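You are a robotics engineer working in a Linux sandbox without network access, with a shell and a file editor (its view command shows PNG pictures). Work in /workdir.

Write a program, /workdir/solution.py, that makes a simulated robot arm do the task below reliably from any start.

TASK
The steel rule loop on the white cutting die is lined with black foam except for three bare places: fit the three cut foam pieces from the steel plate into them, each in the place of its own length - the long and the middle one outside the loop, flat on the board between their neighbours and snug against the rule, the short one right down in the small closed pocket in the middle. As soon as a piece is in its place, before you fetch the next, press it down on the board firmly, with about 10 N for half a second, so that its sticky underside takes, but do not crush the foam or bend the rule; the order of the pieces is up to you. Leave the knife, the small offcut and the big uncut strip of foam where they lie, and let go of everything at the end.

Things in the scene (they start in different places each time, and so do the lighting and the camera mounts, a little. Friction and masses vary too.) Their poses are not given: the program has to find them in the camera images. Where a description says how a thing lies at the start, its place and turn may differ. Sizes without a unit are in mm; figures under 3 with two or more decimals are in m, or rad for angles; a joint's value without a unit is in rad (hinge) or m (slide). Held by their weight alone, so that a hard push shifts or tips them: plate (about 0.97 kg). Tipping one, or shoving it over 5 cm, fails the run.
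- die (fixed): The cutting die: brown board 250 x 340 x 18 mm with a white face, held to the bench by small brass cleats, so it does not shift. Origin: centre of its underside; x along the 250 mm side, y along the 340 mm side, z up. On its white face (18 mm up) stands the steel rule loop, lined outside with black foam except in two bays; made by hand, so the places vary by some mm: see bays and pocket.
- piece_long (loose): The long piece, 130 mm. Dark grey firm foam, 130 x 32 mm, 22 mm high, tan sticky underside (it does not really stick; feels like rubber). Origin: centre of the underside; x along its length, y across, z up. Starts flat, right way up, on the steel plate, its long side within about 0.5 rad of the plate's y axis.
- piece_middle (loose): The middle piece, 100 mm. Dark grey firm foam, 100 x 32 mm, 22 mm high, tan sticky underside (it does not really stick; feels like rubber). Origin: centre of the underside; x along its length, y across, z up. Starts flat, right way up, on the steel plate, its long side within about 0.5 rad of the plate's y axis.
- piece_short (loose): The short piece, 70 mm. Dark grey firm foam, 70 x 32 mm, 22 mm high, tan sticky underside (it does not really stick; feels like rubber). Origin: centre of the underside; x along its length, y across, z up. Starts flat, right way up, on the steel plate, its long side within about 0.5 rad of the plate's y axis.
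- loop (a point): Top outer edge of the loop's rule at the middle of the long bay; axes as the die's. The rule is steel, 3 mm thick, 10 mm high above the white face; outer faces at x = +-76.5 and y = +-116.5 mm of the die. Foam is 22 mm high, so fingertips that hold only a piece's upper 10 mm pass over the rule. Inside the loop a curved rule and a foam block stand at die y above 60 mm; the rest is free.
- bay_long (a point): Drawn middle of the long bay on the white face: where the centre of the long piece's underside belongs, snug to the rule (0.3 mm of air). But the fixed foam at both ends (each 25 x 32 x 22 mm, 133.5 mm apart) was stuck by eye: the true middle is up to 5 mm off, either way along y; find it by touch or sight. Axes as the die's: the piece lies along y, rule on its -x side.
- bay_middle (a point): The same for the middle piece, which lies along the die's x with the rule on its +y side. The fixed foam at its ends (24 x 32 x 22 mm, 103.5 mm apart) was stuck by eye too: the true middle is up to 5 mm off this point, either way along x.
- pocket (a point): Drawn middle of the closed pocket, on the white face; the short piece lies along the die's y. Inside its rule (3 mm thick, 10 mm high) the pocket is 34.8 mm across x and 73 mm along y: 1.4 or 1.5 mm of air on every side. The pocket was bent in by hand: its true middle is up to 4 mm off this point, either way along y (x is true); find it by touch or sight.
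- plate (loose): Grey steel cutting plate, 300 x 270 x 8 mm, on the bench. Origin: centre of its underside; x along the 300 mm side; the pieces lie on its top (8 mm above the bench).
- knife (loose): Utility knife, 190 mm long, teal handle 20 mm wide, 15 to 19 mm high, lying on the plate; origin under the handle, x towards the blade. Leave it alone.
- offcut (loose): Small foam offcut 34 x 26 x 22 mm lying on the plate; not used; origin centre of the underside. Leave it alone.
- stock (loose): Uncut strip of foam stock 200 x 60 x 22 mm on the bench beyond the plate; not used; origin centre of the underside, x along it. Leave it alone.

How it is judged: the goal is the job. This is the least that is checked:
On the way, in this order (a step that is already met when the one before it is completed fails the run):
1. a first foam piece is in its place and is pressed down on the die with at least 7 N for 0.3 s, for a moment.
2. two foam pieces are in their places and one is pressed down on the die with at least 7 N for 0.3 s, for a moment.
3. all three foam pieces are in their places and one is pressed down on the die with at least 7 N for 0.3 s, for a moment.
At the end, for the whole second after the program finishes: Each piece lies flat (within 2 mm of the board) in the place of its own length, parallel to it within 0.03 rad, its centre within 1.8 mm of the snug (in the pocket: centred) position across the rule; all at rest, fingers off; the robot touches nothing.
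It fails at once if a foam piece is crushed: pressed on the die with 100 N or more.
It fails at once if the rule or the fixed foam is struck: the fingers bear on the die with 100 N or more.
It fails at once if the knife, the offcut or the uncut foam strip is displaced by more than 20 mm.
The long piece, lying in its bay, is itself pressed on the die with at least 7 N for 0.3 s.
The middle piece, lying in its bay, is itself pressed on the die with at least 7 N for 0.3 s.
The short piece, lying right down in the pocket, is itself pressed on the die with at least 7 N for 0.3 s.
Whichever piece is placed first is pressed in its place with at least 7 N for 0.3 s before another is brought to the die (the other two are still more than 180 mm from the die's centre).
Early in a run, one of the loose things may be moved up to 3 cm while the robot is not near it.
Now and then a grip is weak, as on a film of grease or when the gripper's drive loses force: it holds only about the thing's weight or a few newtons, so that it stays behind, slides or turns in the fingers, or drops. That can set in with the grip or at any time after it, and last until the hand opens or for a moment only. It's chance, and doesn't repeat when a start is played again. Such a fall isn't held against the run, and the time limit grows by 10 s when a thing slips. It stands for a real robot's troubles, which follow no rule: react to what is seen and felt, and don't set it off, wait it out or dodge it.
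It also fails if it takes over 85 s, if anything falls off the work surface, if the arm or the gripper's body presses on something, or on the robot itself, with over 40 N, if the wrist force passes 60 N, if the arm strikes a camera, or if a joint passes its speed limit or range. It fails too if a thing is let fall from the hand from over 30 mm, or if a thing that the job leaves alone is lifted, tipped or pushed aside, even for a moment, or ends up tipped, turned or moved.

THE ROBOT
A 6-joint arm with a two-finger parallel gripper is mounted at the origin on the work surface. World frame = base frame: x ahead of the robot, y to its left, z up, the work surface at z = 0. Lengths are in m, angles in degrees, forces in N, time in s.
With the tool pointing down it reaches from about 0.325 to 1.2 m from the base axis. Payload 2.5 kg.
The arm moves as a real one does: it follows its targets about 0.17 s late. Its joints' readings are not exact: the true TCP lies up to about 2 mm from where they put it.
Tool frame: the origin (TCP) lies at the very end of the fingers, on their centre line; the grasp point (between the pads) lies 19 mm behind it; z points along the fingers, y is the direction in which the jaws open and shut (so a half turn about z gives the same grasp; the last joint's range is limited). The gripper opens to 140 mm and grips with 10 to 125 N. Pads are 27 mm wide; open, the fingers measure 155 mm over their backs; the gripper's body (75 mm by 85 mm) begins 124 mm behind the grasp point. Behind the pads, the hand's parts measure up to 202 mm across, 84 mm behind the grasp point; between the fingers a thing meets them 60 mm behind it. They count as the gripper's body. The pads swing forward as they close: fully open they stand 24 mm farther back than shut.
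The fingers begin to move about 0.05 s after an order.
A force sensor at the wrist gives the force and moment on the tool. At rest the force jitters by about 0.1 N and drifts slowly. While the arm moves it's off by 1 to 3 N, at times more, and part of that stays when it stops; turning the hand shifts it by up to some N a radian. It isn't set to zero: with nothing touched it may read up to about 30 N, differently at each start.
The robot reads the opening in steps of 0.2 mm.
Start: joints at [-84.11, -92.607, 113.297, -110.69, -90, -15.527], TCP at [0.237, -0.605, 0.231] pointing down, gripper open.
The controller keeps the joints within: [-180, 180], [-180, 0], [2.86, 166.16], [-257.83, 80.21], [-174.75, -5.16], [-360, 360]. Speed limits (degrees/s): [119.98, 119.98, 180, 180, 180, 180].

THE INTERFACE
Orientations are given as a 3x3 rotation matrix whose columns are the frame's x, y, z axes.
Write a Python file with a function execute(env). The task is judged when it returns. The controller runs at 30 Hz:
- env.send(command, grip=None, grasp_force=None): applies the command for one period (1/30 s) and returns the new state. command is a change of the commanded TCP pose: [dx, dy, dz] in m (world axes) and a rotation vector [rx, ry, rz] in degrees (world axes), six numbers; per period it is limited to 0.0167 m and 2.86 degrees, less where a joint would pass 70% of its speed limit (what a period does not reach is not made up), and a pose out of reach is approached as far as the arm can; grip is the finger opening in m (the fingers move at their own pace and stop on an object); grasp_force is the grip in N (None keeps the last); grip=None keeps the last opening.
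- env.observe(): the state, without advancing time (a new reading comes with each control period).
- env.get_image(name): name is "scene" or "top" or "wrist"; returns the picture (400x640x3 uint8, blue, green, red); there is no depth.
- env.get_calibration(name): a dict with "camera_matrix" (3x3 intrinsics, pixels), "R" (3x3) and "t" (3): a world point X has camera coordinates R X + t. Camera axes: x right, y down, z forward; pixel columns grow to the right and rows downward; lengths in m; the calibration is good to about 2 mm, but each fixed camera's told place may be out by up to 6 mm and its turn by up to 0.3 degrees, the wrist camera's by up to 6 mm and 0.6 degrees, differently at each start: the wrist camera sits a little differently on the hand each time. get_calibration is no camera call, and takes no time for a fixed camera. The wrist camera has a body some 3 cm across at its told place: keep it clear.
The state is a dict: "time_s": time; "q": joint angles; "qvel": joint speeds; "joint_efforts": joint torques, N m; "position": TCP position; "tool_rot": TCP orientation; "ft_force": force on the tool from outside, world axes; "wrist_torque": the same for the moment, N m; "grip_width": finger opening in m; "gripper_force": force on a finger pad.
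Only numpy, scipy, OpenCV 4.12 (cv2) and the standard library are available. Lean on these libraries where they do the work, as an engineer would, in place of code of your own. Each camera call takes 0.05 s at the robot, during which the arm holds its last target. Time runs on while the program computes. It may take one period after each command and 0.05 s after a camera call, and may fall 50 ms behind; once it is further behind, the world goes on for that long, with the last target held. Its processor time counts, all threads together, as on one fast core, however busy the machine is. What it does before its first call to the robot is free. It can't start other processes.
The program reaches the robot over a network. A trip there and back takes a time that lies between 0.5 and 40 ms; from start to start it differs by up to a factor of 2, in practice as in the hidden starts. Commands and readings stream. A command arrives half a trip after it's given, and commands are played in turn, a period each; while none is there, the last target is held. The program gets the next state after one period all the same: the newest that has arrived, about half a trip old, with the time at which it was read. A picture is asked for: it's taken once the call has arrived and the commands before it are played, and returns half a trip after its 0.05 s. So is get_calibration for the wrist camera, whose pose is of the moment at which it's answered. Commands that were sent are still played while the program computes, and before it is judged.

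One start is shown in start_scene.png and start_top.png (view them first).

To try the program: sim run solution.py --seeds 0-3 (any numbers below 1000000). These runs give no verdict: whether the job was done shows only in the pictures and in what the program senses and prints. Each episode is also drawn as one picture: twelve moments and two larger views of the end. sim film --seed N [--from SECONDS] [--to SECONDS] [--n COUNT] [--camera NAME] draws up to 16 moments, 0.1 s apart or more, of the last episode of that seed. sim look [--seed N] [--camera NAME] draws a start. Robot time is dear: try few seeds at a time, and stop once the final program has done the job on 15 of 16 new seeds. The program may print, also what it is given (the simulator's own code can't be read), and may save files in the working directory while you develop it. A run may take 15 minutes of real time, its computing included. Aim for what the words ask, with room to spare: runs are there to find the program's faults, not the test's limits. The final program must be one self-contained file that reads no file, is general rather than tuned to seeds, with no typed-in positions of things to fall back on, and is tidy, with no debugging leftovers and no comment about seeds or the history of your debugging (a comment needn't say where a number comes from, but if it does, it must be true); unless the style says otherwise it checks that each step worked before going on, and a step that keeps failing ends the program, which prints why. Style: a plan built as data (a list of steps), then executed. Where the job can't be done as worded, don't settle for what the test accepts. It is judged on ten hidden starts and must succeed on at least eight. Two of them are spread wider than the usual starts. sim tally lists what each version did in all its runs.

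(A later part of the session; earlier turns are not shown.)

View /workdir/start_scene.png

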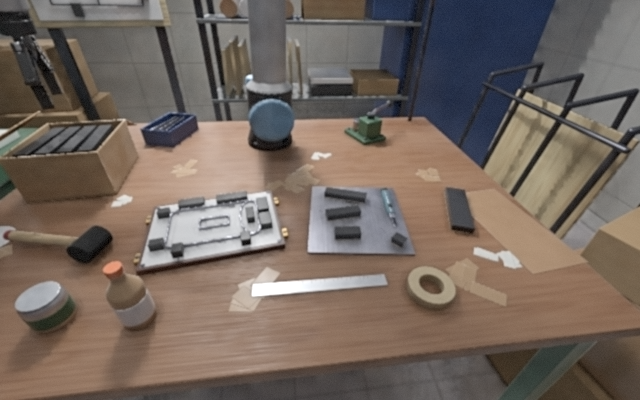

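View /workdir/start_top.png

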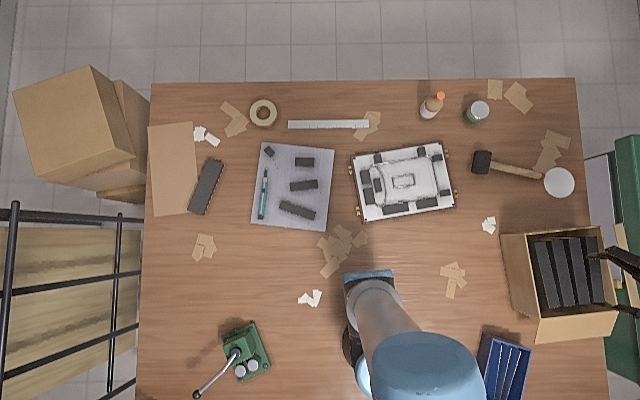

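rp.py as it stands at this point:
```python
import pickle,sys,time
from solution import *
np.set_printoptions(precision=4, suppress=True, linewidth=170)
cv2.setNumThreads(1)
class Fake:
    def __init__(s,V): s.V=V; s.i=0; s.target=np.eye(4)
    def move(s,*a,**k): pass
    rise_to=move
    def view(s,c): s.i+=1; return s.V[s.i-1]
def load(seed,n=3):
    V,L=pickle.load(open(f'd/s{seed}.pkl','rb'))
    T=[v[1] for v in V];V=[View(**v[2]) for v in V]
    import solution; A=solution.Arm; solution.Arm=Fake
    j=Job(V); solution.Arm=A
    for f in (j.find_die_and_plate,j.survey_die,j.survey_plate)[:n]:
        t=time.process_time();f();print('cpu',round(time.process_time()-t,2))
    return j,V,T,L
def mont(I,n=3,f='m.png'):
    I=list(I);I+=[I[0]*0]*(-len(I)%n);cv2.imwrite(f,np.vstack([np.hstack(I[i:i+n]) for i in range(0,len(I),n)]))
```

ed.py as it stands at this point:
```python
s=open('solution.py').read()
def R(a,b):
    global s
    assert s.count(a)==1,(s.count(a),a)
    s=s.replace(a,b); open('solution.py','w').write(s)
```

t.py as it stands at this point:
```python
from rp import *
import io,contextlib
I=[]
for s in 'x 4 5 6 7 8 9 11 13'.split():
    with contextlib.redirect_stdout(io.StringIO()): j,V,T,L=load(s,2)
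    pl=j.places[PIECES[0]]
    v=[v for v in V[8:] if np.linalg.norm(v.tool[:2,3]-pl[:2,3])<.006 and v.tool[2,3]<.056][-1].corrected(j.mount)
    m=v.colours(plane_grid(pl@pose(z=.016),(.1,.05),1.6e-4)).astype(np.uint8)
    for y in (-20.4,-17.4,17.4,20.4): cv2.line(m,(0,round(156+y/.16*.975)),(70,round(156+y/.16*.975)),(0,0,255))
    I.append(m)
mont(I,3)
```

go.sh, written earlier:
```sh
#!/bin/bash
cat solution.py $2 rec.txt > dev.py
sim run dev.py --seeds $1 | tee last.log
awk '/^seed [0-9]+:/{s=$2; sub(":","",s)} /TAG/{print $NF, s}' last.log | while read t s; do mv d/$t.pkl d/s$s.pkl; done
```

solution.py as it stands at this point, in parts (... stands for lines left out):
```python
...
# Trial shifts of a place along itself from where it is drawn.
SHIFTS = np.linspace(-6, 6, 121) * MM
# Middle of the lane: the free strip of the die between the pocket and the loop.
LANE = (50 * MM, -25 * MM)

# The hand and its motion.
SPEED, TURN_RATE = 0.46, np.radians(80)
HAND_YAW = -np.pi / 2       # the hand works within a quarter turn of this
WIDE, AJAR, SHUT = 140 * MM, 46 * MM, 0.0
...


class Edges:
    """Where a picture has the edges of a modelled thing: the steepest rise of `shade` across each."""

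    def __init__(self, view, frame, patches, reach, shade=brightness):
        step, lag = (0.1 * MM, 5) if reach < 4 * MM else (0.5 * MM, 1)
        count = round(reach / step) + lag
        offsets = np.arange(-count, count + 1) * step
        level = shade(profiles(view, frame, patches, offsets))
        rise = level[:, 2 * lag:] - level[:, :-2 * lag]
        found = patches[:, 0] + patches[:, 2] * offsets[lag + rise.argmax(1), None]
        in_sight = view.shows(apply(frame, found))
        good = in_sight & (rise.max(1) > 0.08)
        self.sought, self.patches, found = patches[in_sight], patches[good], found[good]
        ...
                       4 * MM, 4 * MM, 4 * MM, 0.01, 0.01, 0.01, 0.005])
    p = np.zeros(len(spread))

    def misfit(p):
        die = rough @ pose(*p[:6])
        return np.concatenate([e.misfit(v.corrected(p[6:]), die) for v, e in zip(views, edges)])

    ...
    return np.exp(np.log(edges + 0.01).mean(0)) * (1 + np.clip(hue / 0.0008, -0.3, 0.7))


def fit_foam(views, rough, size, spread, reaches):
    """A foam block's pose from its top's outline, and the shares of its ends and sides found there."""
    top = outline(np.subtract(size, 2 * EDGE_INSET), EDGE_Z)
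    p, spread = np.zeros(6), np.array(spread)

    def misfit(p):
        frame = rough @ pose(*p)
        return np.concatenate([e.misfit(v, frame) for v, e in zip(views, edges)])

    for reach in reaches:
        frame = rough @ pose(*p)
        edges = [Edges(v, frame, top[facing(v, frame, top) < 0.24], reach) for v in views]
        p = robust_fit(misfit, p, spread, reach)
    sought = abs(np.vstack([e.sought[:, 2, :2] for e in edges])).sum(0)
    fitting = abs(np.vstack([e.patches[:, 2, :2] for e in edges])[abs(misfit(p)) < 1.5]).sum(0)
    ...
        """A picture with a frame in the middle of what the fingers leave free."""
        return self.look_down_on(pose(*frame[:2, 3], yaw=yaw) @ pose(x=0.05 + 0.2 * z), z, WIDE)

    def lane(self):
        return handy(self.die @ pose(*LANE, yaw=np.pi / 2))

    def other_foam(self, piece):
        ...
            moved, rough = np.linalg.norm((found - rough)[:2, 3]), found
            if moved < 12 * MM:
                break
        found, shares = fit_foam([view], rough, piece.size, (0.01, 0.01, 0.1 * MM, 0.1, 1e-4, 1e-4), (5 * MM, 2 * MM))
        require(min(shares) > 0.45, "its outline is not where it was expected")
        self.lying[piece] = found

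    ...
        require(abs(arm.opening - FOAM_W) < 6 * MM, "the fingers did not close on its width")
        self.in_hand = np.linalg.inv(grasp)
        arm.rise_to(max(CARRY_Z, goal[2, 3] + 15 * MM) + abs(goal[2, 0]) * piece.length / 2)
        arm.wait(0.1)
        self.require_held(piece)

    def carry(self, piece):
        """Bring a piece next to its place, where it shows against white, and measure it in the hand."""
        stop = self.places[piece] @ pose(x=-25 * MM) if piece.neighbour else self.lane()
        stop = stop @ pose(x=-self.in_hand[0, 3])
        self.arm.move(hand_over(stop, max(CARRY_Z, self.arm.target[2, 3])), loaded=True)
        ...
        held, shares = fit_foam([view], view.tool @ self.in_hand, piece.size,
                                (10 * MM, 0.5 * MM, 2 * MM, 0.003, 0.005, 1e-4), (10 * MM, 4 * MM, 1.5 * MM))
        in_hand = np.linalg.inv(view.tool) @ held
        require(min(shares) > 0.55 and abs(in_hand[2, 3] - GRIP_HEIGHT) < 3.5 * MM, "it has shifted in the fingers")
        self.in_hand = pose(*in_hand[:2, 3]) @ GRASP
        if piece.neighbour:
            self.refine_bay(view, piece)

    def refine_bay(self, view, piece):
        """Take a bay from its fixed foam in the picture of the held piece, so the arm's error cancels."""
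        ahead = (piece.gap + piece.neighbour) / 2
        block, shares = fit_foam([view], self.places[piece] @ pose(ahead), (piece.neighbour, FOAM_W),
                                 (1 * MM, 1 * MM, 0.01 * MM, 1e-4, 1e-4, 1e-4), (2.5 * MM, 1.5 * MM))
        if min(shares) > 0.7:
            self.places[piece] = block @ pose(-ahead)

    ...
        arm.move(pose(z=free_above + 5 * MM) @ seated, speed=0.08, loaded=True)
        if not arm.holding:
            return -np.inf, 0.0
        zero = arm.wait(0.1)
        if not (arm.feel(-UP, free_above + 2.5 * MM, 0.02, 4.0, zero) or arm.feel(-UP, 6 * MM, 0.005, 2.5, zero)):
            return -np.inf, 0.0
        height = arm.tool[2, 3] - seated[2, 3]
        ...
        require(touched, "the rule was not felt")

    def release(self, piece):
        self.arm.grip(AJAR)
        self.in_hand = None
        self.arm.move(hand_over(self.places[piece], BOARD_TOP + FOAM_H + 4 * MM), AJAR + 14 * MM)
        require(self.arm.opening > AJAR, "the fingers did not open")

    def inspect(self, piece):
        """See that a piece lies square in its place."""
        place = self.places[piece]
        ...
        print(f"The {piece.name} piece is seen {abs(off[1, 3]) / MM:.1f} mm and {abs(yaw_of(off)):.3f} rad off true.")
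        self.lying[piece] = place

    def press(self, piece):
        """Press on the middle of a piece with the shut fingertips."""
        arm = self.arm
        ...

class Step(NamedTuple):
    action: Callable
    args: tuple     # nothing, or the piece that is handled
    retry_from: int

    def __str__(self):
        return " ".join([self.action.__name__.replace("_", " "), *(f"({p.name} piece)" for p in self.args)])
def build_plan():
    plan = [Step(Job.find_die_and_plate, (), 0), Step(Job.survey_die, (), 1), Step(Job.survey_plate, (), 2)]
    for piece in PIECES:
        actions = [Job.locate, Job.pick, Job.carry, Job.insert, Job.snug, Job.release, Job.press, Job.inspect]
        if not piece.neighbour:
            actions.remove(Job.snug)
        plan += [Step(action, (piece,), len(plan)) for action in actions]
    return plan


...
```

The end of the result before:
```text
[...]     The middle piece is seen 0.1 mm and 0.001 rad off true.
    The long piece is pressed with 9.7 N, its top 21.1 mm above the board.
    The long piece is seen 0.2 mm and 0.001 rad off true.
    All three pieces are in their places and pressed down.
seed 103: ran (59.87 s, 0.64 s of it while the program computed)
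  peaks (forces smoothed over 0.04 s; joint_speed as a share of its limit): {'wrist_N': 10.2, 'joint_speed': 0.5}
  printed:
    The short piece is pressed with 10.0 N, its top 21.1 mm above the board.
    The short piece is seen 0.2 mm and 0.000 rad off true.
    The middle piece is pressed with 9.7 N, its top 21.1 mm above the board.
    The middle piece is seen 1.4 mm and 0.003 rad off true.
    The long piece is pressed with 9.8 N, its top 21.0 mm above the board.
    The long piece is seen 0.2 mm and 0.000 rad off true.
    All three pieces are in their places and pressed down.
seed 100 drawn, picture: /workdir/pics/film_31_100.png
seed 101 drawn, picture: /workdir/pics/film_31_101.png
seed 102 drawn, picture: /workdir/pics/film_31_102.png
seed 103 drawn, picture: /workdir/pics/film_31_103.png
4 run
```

```bash
cd /workdir; sed -i 's/cat solution.py/cat ${SRC:-solution.py}/' go.sh; SRC=dbg_src.py ./go.sh 100; printf '\n\n_bp = build_plan\ndef build_plan(): return _bp()[:6]\n' > sv.txt; SRC=dbg_src.py ./go.sh 101 sv.txt;  printf '\n\n_bp = build_plan\ndef build_plan(): return _bp()[:18]\n' > sv.txt; SRC=dbg_src.py ./go.sh 103 sv.txt; python3 -c "
from rp import *
I=[]
for s in (100,101,103):
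  j,V,T,L=load(s,0)
  for v,t in list(zip(V,T))[8:]:
    if v.opening<.07:
      m=cv2.resize(v.image[50:400,235:395],None,fx=2,fy=2,interpolation=cv2.INTER_CUBIC);cv2.putText(m,f'{s} {t:.1f}',(5,25),0,.8,(0,0,255),2);I.append(m)
mont(I,6)"
```

View /workdir/m.png

```text
seed 100: ran (66.78 s, 0.6 s of it while the program computed)
  peaks (forces smoothed over 0.04 s; joint_speed as a share of its limit): {'wrist_N': 10.58, 'joint_speed': 0.53}
  printed:
    [0.0] die 86.2 0.474 -0.180 -0.63 plate 0.91 0.522 0.228 0.03
    [0.1] fit [ 0.4782 -0.1703  0.018 ] -0.6448 [-0.0015  0.0012] [ 1.7  3.7  2.3 -3.3 -1.6 -0.3  1. ] 1.0 short 1.6 (0.20 r0.48) middle 3.8 (0.57 r0.06) long -0.7 (0.46 r0.05) 
    [7.5] long 0.12 [0.4361 0.201 ] 1.92 middle 0.18 [0.6206 0.2105] 1.85 short 0.19 [0.5339 0.1971] 1.5 
    [9.3] near 0.14 locate [1. 1.] [0.5332 0.1984 0.008 ] -1.613
    [10.6] grip 30.0 30.0 0.0 0.046
    [13.7] held [1.   0.25] [ 0.8 -0.5 12.7] [-0.0002  0.0002] 0.029999 29.7
    carry (short piece) failed: it has shifted in the fingers
    lower 0.36 [-0.   1.4 -7.7] at -0.003 30.1
    [19.6] near 0.19 locate [1. 1.] [ 0.5038 -0.2211  0.0179] -2.224
    [20.6] grip 30.2 30.1 0.0 0.046
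    [23.6] held [1.   0.75] [ 0.78 -0.52 12.62] [-0.0002 -0.0001] 0.029999 29.7
    [24.1] lower 0.16 [-0.   1.5 -8. ] at 0.002 30.2
    [27.3] [28.2] press 29 10.2 39.12
    [32.0] inspect [1.  0.5] [-0.13  0.96] -0.0011
    [32.1] near 0.15 locate [1. 1.] [0.6207 0.209  0.008 ] -1.307
    [34.1] grip 30.2 29.9 0.0 0.046
    [37.1] held [1. 1.] [ 0.75 -0.7  12.38] [-0.0003 -0.0012] 0.029999 29.6
       bay [1. 1.] [ 0.03 -0.28  0.  ]
    [39.1] lower 0.48 [-1.1 -0.2 -7.3] at 0.025 29.9
    [42.5] snug True [-0.03  0.47  1.09]
    [43.4] [44.2] press 27 10.2 39.13
    [48.0] inspect [0.5 1. ] [-0.    0.54] -0.0011
    [48.0] near 0.21 locate [1. 1.] [0.4372 0.2017 0.008 ] -1.226
    [50.2] grip 30.2 30.1 0.0 0.046
    [53.2] held [1.  0.6] [ 0.39 -0.76 12.74] [-0.0006 -0.0003] 0.031602 5.8
       bay [1. 1.] [0.35 0.41 0.  ]
    [54.9] [58.8] snug True [-0.03 -0.74  0.87]
    [59.9] [60.7] press 31 10.0 39.08
    [64.6] inspect [1.   0.77] [0.02 0.27] 0.0022
    All three pieces are in their places and pressed down.
    TAG f222a96f
seed 100 drawn, picture: /workdir/pics/film_32_100.png
1 run
seed 101: ran (30.72 s, 0.79 s of it while the program computed)
  peaks (forces smoothed over 0.04 s; joint_speed as a share of its limit): {'wrist_N': 8.01, 'joint_speed': 0.49}
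  printed:
    [0.0] die 98.7 0.510 -0.222 0.14 plate 0.93 0.516 0.204 -0.38
    [0.1] fit [ 0.5066 -0.2209  0.018 ] 0.122 [0.0011 0.0014] [  1.8   2.1   0.9 -16.3  -0.1  -4.4   0.9] 0.99 short -1.4 (0.33 r0.26) middle 1.1 (0.74 r0.12) long -3.8 (0.78 r0.01) 
    [7.6] long 0.21 [0.5011 0.169 ] 1.22 middle 0.16 [0.4187 0.2157] 1.43 short 0.25 [0.592 0.142] 1.57 
    [9.5] near 0.23 locate [1. 1.] [0.5908 0.1435 0.008 ] -1.573
    [10.9] grip 30.0 30.1 0.0 0.046
    [14.0] held [1.  0.5] [ 0.51 -0.32 12.75] [0.0002 0.0001] 0.029999 29.7
    carry (short piece) failed: it has shifted in the fingers
    lower 0.20 [-0.9  0.7 -7.3] at -0.004 30.1
    [19.9] near 0.23 locate [0.5  0.25] [ 0.563  -0.2395  0.018 ] -1.338
    locate (short piece) failed: its outline is not where it was expected
    [21.2] stray 0.23 [ 0.5634 -0.2411  0.022 ] -1.449 fit [1.   0.98] [ 0.5593 -0.2397  0.0173] -1.456 [-0.0052 -0.0358]
    [24.7] grip 30.2 30.3 0.0 0.046
    [28.0] held [1.   0.75] [ 0.48 -0.34 12.53] [-0.0003 -0.0003] 0.030228 29.9
    All three pieces are in their places and pressed down.
    TAG 26dbbab2
seed 101 drawn, picture: /workdir/pics/film_33_101.png
1 run
seed 103: ran (43.22 s, 0.72 s of it while the program computed)
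  peaks (forces smoothed over 0.04 s; joint_speed as a share of its limit): {'wrist_N': 10.22, 'joint_speed': 0.5}
  printed:
    [0.0] die 88.2 0.546 -0.144 0.49 plate 0.94 0.414 0.390 0.10
    [0.1] fit [ 0.5411 -0.1495  0.018 ] 0.4986 [-0.001   0.0011] [ 4.4  1.2  3.2 -7.  -1.4 -5.4  1.4] 1.0 short -1.8 (0.21 r0.32) middle -1.5 (0.56 r0.04) long 3.8 (0.51 r0.04) 
    [7.8] long 0.18 [0.5035 0.3512] 1.43 middle 0.11 [0.3202 0.3547] 1.43 short 0.15 [0.4109 0.3576] 1.29 
    [9.9] near 0.11 locate [1.   0.81] [0.4089 0.3577 0.008 ] -1.882
    [11.2] grip 30.0 30.2 0.0 0.046
    [14.4] held [1. 1.] [ 0.59 -0.46 12.66] [-0.0001 -0.0001] 0.029999 29.8
    [16.4] lower 0.37 [-0.7  0.2 -6.1] at 0.010 30.1
    [19.6] [20.4] press 30 10.0 39.07
    [24.3] inspect [1.   0.81] [0.2  0.48] -0.0061
    [24.4] near 0.12 locate [1.   0.75] [0.319  0.3528 0.008 ] -1.675
    [26.7] grip 30.0 30.3 0.0 0.046
    [29.8] held [1. 1.] [ 0.65 -0.5  12.6 ] [-0.0004 -0.0015] 0.029999 29.9
       bay [1.   0.25] [ 0.12 -0.15  0.  ]
    [32.1] lower 0.34 [ 0.4  0.8 -6.2] at 0.001 30.2
    [35.5] snug True [-0.02  0.68  1.1 ]
    [36.1] [37.0] press 36 9.7 39.06
    [41.0] inspect [0.5  0.83] [-0.35  1.37] 0.0027
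    All three pieces are in their places and pressed down.
    TAG b24a8a1a
seed 103 drawn, picture: /workdir/pics/film_34_103.png
1 run
```

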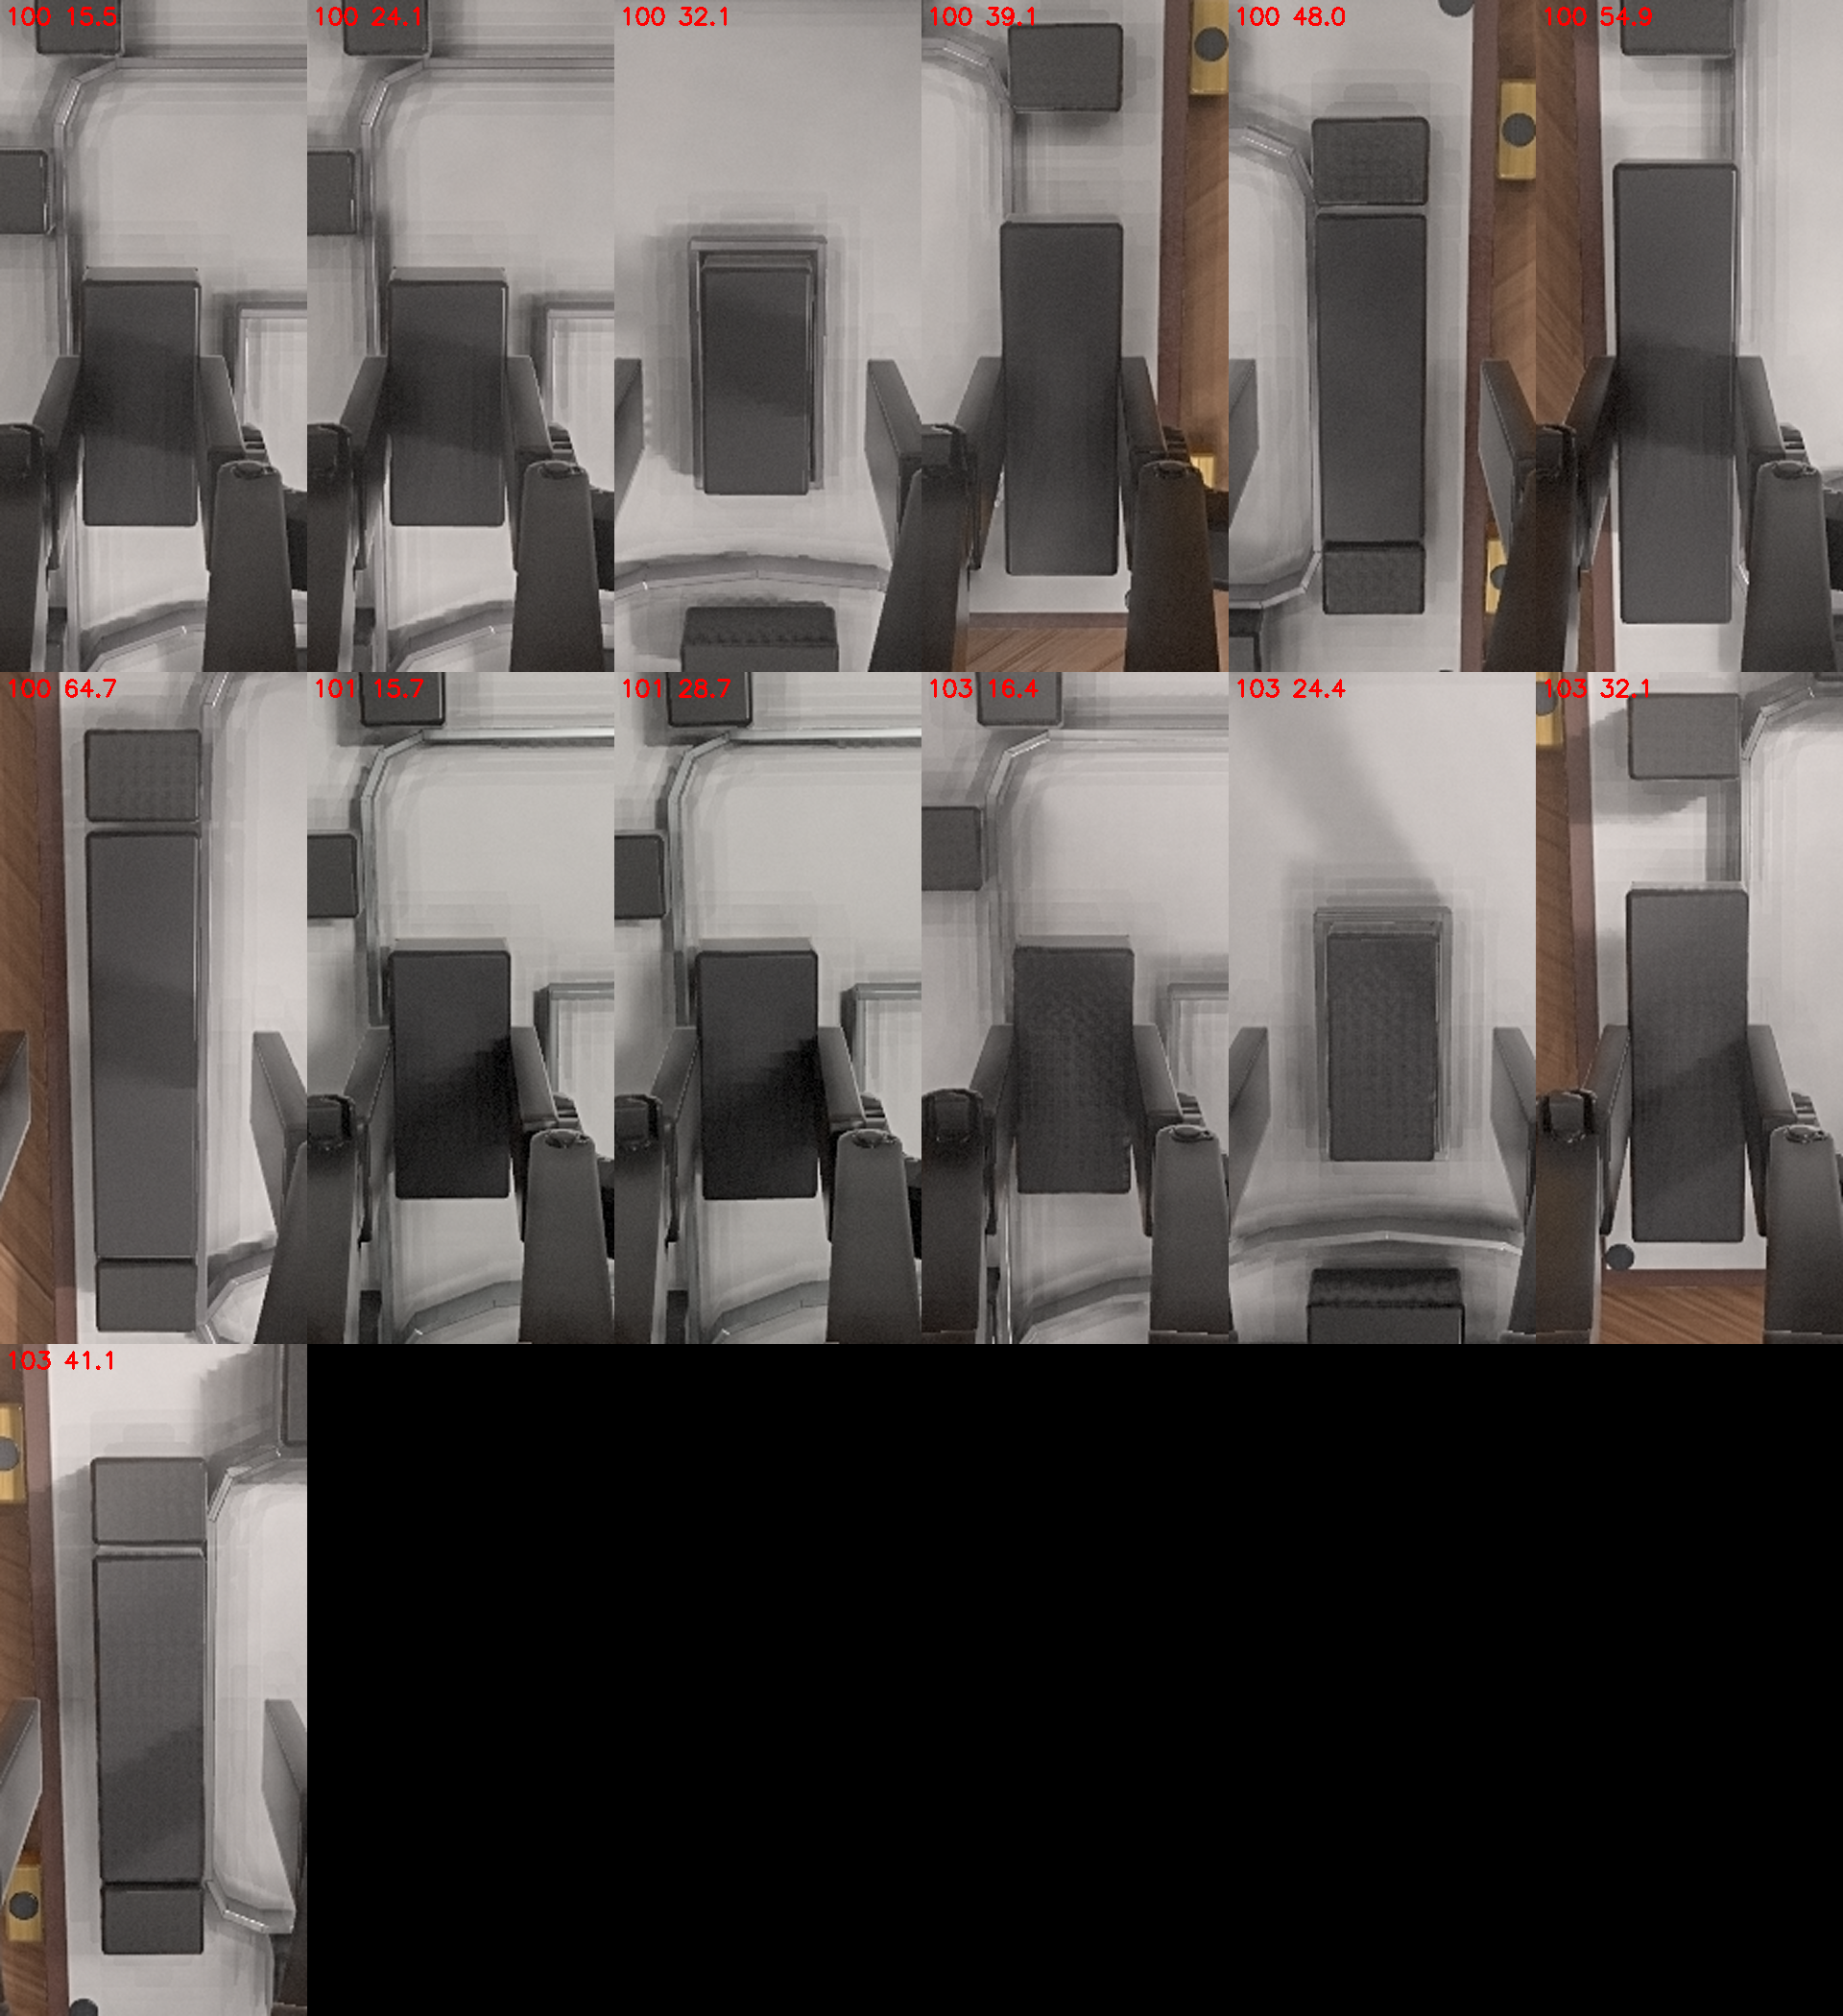

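```bash
cd /workdir; python3 - <<'E'
from ed import R
import ed
s=ed.s
R("LANE = (50 * MM, -25 * MM)\n","LANE = (50 * MM, -25 * MM)\n# Spot in the lane over which the short piece has only white behind it.\nLOOKOUT = (42 * MM, -55 * MM)\n")
R('''    def lane(self):
        return handy(self.die @ pose(*LANE,''','''    def lane(self, spot=LANE):
        return handy(self.die @ pose(*spot,''')
R("if piece.neighbour else self.lane()","if piece.neighbour else self.lane(LOOKOUT)")
R('''the steepest rise of `shade` across each."""

    def __init__(self, view, frame, patches, reach, shade=brightness):
        step, lag = (0.1 * MM, 5) if reach < 4 * MM else (0.5 * MM, 1)
        count = round(reach / step) + lag
''','''the steepest rise of `shade` across each.

    `reach` is how far from the model to look: one distance, or one for each patch.
    """

    def __init__(self, view, frame, patches, reach, shade=brightness):
        reach = np.reshape(reach, (-1, 1))
        step, lag = (0.1 * MM, 5) if reach.max() < 4 * MM else (0.5 * MM, 1)
        count = round(reach.max() / step) + lag
''')
R('''        rise = level[:, 2 * lag:] - level[:, :-2 * lag]
        found''','''        rise = (level[:, 2 * lag:] - level[:, :-2 * lag]) * (abs(offsets[lag:-lag]) <= reach)
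        found''')
a=s.index('def fit_foam');b=s.index('    def misfit(p):\n        frame = rough')
R(s[a:b],'''def fit_foam(views, rough, size, spread, reaches, skip_side=UP):
    """A foam block's pose from its top's outline, and the shares of its ends and sides found there.

    The side that faces the direction `skip_side` is left out.
    """
    top = outline(np.subtract(size, 2 * EDGE_INSET), EDGE_Z, patch=6 * MM)
    top = top[top[:, 2] @ rough[:3, :3].T @ skip_side < 0.9]
    p, spread = np.zeros(6), np.array(spread)
    plausible = 3 * abs(top[:, 2]) @ spread[:3]

''')
R('''        edges = [Edges(v, frame, top[facing(v, frame, top) < 0.24], reach) for v in views]
''','''        crisp = [facing(v, frame, top) < 0.24 for v in views]
        edges = [Edges(v, frame, top[c], np.minimum(reach, plausible[c])) for v, c in zip(views, crisp)]
''')
R("require(min(shares) > 0.55 and","require(shares[0] > 0.6 and")
R("        found, shares = fit_foam([view], rough, piece.size, (0.01, 0.01, 0.1 * MM, 0.1, 1e-4, 1e-4), (5 * MM, 2 * MM))","        found, shares = fit_foam([view], rough, piece.size,\n                                 (0.01, 0.01, 0.1 * MM, 0.1, 1e-4, 1e-4), (7 * MM, 4 * MM, 2 * MM))")
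R("Take a bay from its fixed foam in the picture of the held piece,","Take a bay from its fixed foam in the picture that shows the piece,")
R('''(2.5 * MM, 1.5 * MM))
        if min(shares) > 0.7:''','''(2.5 * MM, 1.5 * MM),
                                 self.towards_rule(piece))
        if min(shares) >= 0.5:''')
s=ed.s
a=s.index('    def inspect(');b=s.index('    def press(')
R(s[a:b],'')
R('''        arm.wait(0.1)
        arm.grip(AJAR + 14 * MM)
''','''        self.lying[piece] = self.places[piece]

    def inspect(self, piece):
        """See that the outer side of a piece in a bay is in line with the fixed foam."""
        self.arm.wait(0.1)
        self.arm.grip(AJAR + 14 * MM)
        view = self.look()
        self.refine_bay(view, piece)
        seen, shares = fit_foam([view], self.places[piece], piece.size,
                                (1 * MM, 5 * MM, 0.01 * MM, 0.05, 1e-4, 1e-4), (3 * MM, 1.5 * MM),
                                self.towards_rule(piece))
        off = np.linalg.inv(self.places[piece]) @ seen
        across, askew = abs(off[1, 3]), abs(yaw_of(off))
        print(f"The {piece.name} piece lies {across / MM:.1f} mm and {askew:.3f} rad out of line.")
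        require(shares[1] > 0.3 and across < 1.5 * MM and askew < 0.025, "it does not lie snug to the rule")
''')
R('''        actions = [Job.locate, Job.pick, Job.carry, Job.insert, Job.snug, Job.release, Job.press, Job.inspect]
        if not piece.neighbour:
            actions.remove(Job.snug)
        plan += [Step(action, (piece,), len(plan)) for action in actions]
''','''        plan += [Step(action, (piece,), len(plan)) for action in (INTO_BAY if piece.neighbour else INTO_POCKET)]
''')
R("def build_plan():",'''INTO_BAY = (Job.locate, Job.pick, Job.carry, Job.insert, Job.snug, Job.release, Job.press, Job.inspect)
# The pocket's rule keeps a piece in line, and pressing checks that it is right down.
INTO_POCKET = (Job.locate, Job.pick, Job.carry, Job.insert, Job.release, Job.press)


def build_plan():''')
R("BOARD_TOP + FOAM_H + 4 * MM), AJAR + 14 * MM)\n        require(self.arm.opening > AJAR, \"the fingers did not open\")","BOARD_TOP + FOAM_H + 4 * MM))")
R("        self.arm.grip(AJAR)\n","        self.arm.grip(AJAR)\n        require(not self.arm.holding, \"the fingers did not open\")\n")
R("    retry_from: int\n","    retry_from: int     # the step to go back to if this one fails\n")
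R("    args: tuple     #","    args: tuple         #")
E
cat > t.py <<'E'
from rp import *
import solution,io,contextlib
ff=solution.fit_foam;last=[]
def spy(*a,**k):
    r=ff(*a,**k);last.append('%s %s'%(r[1].round(2),(local(a[1],r[0][:3,3])*1e3).round(2)));return r
solution.fit_foam=spy
for s in 'x 4 5 6 7 8 9 10 11 12 13 100 101 103'.split():
    with contextlib.redirect_stdout(io.StringIO()): j,V,T,L=load(s)
    a=j.arm;a.holding=True;a.wait=a.grip=a.move;P=dict(j.places);home=dict(j.lying)
    for i in range(8,len(V)):
        v=V[i];a.i=i;last.clear();j.places=dict(P)
        pc=min(PIECES,key=lambda p:np.linalg.norm((v.tool-(P[p]@pose(-.02) if p.neighbour else j.die@pose(.03,-.02)))[:2,3]))
        o=io.StringIO()
        try:
          with contextlib.redirect_stdout(o):
            if v.opening<.04: k='held';j.in_hand=GRASP;j.carry(pc)
            elif v.opening<.065 and pc.neighbour: k='insp';j.inspect(pc)
            elif .07<v.opening<.08:
                k='loc';pc=min(PIECES,key=lambda p:np.linalg.norm(v.eye[:2]-(handy(home[p])@pose(p.length/2))[:2,3]));j.lying=dict(home)
                if np.linalg.norm((v.tool-j.die)[:2,3])<.15: pc=PIECES[0];j.lying[pc]=j.lane()
                j.strayed=set();j.locate(pc)
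            else: continue
        except StepFailed as e: last.append('FAIL')
        print(s,round(T[i]),k,pc.name,*last,o.getvalue()[-40:-13])
E
python3 t.py | sort -k3,4 -s
```

```text
x 15 held long [1. 1.] [0.19 0.55 0.45] [1. 1.] [-0.52 -0.    0.  ] 
4 16 held long [1. 1.] [0.47 0.64 0.19] [1. 1.] [0.3  0.63 0.  ] 
5 16 held long [1.   0.86] [ 0.17  0.62 -0.18] [1. 1.] [-0.06  0.51  0.  ] 
6 16 held long [1. 1.] [0.37 0.55 0.31] [1. 1.] [-0.01  0.2   0.  ] 
7 16 held long [1. 1.] [ 0.22  0.6  -0.3 ] [1. 1.] [0.06 0.41 0.  ] 
8 51 held long [1. 1.] [0.55 0.43 0.3 ] [1. 1.] [-0.46 -0.    0.  ] 
8 71 held long [1. 1.] [0.24 0.42 0.75] [1. 1.] [-0.73  0.13  0.  ] 
9 16 held long [0.75 1.  ] [0.15 0.55 0.32] [1. 1.] [-0.51 -0.16  0.  ] 
9 24 held long [1. 1.] [-0.01  0.48  2.71] [0.88 1.  ] [-0.81 -0.06  0.  ] 
10 30 held long [1.   0.79] [0.68 0.6  1.17] [1. 1.] [0.02 0.48 0.  ] 
11 16 held long [0.12 0.5 ] [-2.73  1.59 -0.14] FAIL 
11 27 held long [1. 1.] [0.4  0.73 0.16] [1. 1.] [0.41 0.51 0.  ] 
12 24 held long [1. 1.] [0.83 0.65 0.83] [1. 1.] [-0.11  0.47  0.  ] 
13 77 held long [1. 1.] [0.59 0.78 0.23] [1. 1.] [-0.    0.48  0.  ] 
100 55 held long [1.   0.64] [0.4  0.74 0.29] [1. 1.] [0.32 0.5  0.  ] 
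x 31 held middle [1. 1.] [0.59 0.54 0.83] [1. 1.] [0.38 1.11 0.  ] 
4 40 held middle [1. 1.] [ 0.49  0.62 -2.1 ] [1. 1.] [ 0.05 -0.31  0.  ] 
5 32 held middle [1. 1.] [0.32 0.61 0.19] [1. 1.] [ 0.03 -0.38  0.  ] 
6 32 held middle [1. 1.] [0.22 0.64 0.03] [1. 1.] [-0.09 -0.35  0.  ] 
7 33 held middle [1. 1.] [ 0.3   0.52 -0.04] [1. 1.] [-0.08 -0.4   0.  ] 
8 34 held middle [1. 1.] [0.8  0.57 0.72] [1. 1.] [0.05 1.2  0.  ] 
9 42 held middle [1. 1.] [0.52 0.52 0.73] [1. 1.] [0.15 1.13 0.  ] 
10 55 held middle [1. 1.] [0.29 0.53 1.72] [1. 1.] [-0.08 -0.22  0.  ] 
11 53 held middle [1. 1.] [0.53 0.59 0.59] [1. 1.] [ 0.21 -0.19  0.  ] 
12 48 held middle [1. 1.] [1.06 0.59 1.83] [1. 1.] [ 0.22 -0.25  0.  ] 
13 60 held middle [1. 1.] [0.7  0.67 1.47] [1. 1.] [-0.15 -0.44  0.  ] 
100 39 held middle [1. 1.] [0.75 0.69 0.63] [1. 1.] [ 0.05 -0.41  0.  ] 
103 32 held middle [1. 1.] [0.71 0.5  0.5 ] [1. 1.] [0.12 1.19 0.  ] 
x 47 held short [1. 1.] [0.78 0.39 0.98] 
4 55 held short [1. 1.] [0.75 0.73 0.53] 
5 48 held short [1. 1.] [ 0.59  0.53 -0.31] 
6 48 held short [1.   0.75] [0.56 0.6  0.48] 
7 50 held short [1. 1.] [ 0.42  0.44 -0.16] 
8 16 held short [1.   0.75] [0.52 0.34 0.13] 
9 66 held short [1. 1.] [ 0.14  0.28 -0.21] 
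11 78 held short [1. 1.] [ 0.37  0.55 -1.13] 
12 72 held short [1. 1.] [ 6.09  0.73 -2.69] 
13 16 held short [1. 1.] [0.73 0.61 0.5 ] 
13 26 held short [1. 1.] [ 0.32  0.59 -5.41] FAIL 
13 37 held short [1. 1.] [ 0.01  0.48 -0.85] 
100 15 held short [1. 1.] [0.72 0.47 0.23] 
100 24 held short [1. 1.] [0.77 0.46 0.31] 
101 16 held short [1.  0.5] [0.52 0.31 0.19] 
101 29 held short [1.  0.5] [0.44 0.32 0.44] 
103 16 held short [1. 1.] [0.58 0.43 0.17] 
x 24 insp long [0.5 1. ] [-0.44  0.03 -0.  ] [0.5 1. ] [ 1.6  -0.06 -0.  ]  lies 0.1 mm and 0.001 rad 
4 25 insp long [0.62 1.  ] [0.36 0.57 0.  ] [0.5 1. ] [-0.38  0.22  0.  ]  lies 0.2 mm and 0.002 rad 
5 25 insp long [0.62 1.  ] [-0.1   0.51  0.  ] [0.5 1. ] [-0.08  0.25  0.  ]  lies 0.2 mm and 0.003 rad 
6 25 insp long [0.5 1. ] [0.11 0.32 0.  ] [0.88 1.  ] [-0.07  0.14 -0.  ]  lies 0.1 mm and 0.000 rad 
7 26 insp long [0.62 1.  ] [0.02 0.48 0.  ] [0.75 1.  ] [ 0.06  0.23 -0.  ]  lies 0.2 mm and 0.002 rad 
8 81 insp long [1. 1.] [-0.61  0.06  0.  ] [0.5 1. ] [0.34 0.05 0.  ]  lies 0.1 mm and 0.000 rad 
9 34 insp long [0.5 1. ] [-0.44  0.03 -0.  ] [0.88 1.  ] [-0.39  0.07 -0.  ]  lies 0.1 mm and 0.001 rad 
10 40 insp long [0.5 1. ] [0.08 0.6  0.  ] [0.5 1. ] [-0.28  0.22  0.  ]  lies 0.2 mm and 0.000 rad 
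11 37 insp long [0.5 1. ] [0.67 0.48 0.  ] [0.5 1. ] [-0.55  0.23  0.  ]  lies 0.2 mm and 0.000 rad 
12 34 insp long [0.5 1. ] [0.03 0.54 0.  ] [0.38 1.  ] [0.35 0.39 0.  ]  lies 0.4 mm and 0.001 rad 
13 86 insp long [0.5 1. ] [0.08 0.48 0.  ] [0.75 1.  ] [ 0.01  0.3  -0.  ]  lies 0.3 mm and 0.001 rad 
100 65 insp long [1. 1.] [0.2  0.54 0.  ] [1. 1.] [ 0.18  0.21 -0.  ]  lies 0.2 mm and 0.000 rad 
x 40 insp middle [1. 1.] [0.28 1.15 0.  ] [0.5 1. ] [-0.59  0.16  0.  ]  lies 0.2 mm and 0.001 rad 
4 48 insp middle [0.5 1. ] [ 0.36 -0.1   0.  ] [0.5 1. ] [-0.52  0.28  0.  ]  lies 0.3 mm and 0.000 rad 
5 41 insp middle [0.88 1.  ] [-0.12 -0.19  0.  ] [0.5 1. ] [ 0.28  0.24 -0.  ]  lies 0.2 mm and 0.000 rad 
6 41 insp middle [1. 1.] [-0.3  -0.03  0.  ] [0.5 1. ] [ 0.19 -0.09 -0.  ]  lies 0.1 mm and 0.001 rad 
7 42 insp middle [1. 1.] [-0.2  -0.28  0.  ] [0.5 1. ] [0.21 0.24 0.  ]  lies 0.2 mm and 0.000 rad 
8 43 insp middle [0.5 1. ] [0.15 1.27 0.  ] [1. 1.] [-2.29  0.16  0.  ]  lies 0.2 mm and 0.001 rad 
9 51 insp middle [0.88 1.  ] [0.15 1.2  0.  ] [0.62 1.  ] [-0.3   0.11 -0.  ]  lies 0.1 mm and 0.001 rad 
10 64 insp middle [1. 1.] [ 0.09 -0.06  0.  ] [0.5 1. ] [ 0.32  0.04 -0.  ]  lies 0.0 mm and 0.003 rad 
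11 62 insp middle [1. 1.] [ 0.07 -0.13  0.  ] [0.5 1. ] [ 0.32  0.35 -0.  ]  lies 0.3 mm and 0.001 rad 
12 57 insp middle [0.62 1.  ] [ 0.11 -0.06  0.  ] [0.5 1. ] [-0.3   0.24  0.  ]  lies 0.2 mm and 0.001 rad 
13 70 insp middle [0.5 1. ] [ 0.11 -0.16  0.  ] [0.5 1. ] [-0.45  0.18  0.  ]  lies 0.2 mm and 0.000 rad 
100 48 insp middle [0.88 1.  ] [-0.3 -0.2  0. ] [0.5 1. ] [ 0.22  0.37 -0.  ]  lies 0.4 mm and 0.000 rad 
103 41 insp middle [0.62 1.  ] [0.42 1.26 0.  ] [0.5 1. ] [-0.8   0.16  0.  ]  lies 0.2 mm and 0.001 rad 
x 11 loc long [1. 1.] [ 0.59 -3.26  0.02] 
4 11 loc long [1.   0.88] [ 2.38  2.09 -0.  ] 
5 11 loc long [1. 1.] [ 0.19 -2.97 -0.01] 
6 11 loc long [1.   0.95] [-0.36  2.46  0.02] 
7 11 loc long [1. 1.] [ 2.39  1.69 -0.01] 
8 46 loc long [1. 1.] [-1.09 -1.98 -0.02] 
9 11 loc long [1. 1.] [ 0.12 -2.26  0.  ] 
10 11 loc long [1.   0.88] [-0.93  1.49 -0.01] 
11 11 loc long [1.   0.83] [ 0.63  1.24 -0.01] 
12 11 loc long [0.75 1.  ] [3.3  0.23 0.  ] 
13 72 loc long [1. 1.] [-0.15  1.09  0.01] 
100 50 loc long [1. 1.] [-0.26 -2.66 -0.01] 
x 26 loc middle [1. 1.] [ 0.71 -2.19  0.02] 
4 27 loc middle [1. 1.] [-2.53  1.95  0.01] 
5 27 loc middle [1. 1.] [-1.03 -2.25 -0.01] 
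6 27 loc middle [1.   0.97] [ 1.61 -1.34  0.01] 
7 28 loc middle [1. 1.] [1.14 1.62 0.  ] 
8 29 loc middle [0.88 1.  ] [ 2.04 -0.69  0.01] 
9 36 loc middle [1. 1.] [ 0.65 -3.23  0.02] 
10 42 loc middle [1.   0.91] [-0.35  0.51 -0.01] 
11 40 loc middle [1. 1.] [-2.59  1.15  0.01] 
12 36 loc middle [0.75 1.  ] [ 3.73 -0.48  0.02] 
13 47 loc middle [1. 1.] [-0.08 -1.82  0.03] 
100 34 loc middle [1. 1.] [ 1.46 -2.27  0.01] 
103 27 loc middle [1.   0.72] [ 0.06 -2.97 -0.01] 
x 43 loc short [1.   0.95] [0.6  0.72 0.01] 
4 50 loc short [1. 1.] [-2.1  -0.69  0.02] 
5 44 loc short [1. 1.] [2.94 1.18 0.  ] 
6 44 loc short [1. 1.] [3.1  1.61 0.02] 
7 45 loc short [1. 1.] [1.76 0.81 0.01] 
8 11 loc short [1. 1.] [ 1.35 -1.84  0.01] 
9 53 loc short [1. 1.] [ 2.41 -4.24  0.01] 
10 66 loc short [1.   0.86] [-2.04  0.22 -0.  ] 
11 65 loc short [1.   0.82] [-1.43 -1.55  0.01] 
12 60 loc short [0.75 1.  ] [0.98 1.07 0.01] 
13 11 loc short [1. 1.] [3.03 1.39 0.02] 
100 11 loc short [1. 1.] [-3.34 -0.74  0.02] 
100 21 loc short [1. 1.] [-1.88  0.96  0.03] 
101 11 loc short [1. 1.] [ 4.6  -1.23  0.  ] 
101 21 loc short [0.5  0.32] [ 2.47 -0.29  0.  ] FAIL 
103 11 loc short [1.   0.77] [ 0.7  -1.91  0.  ]
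```

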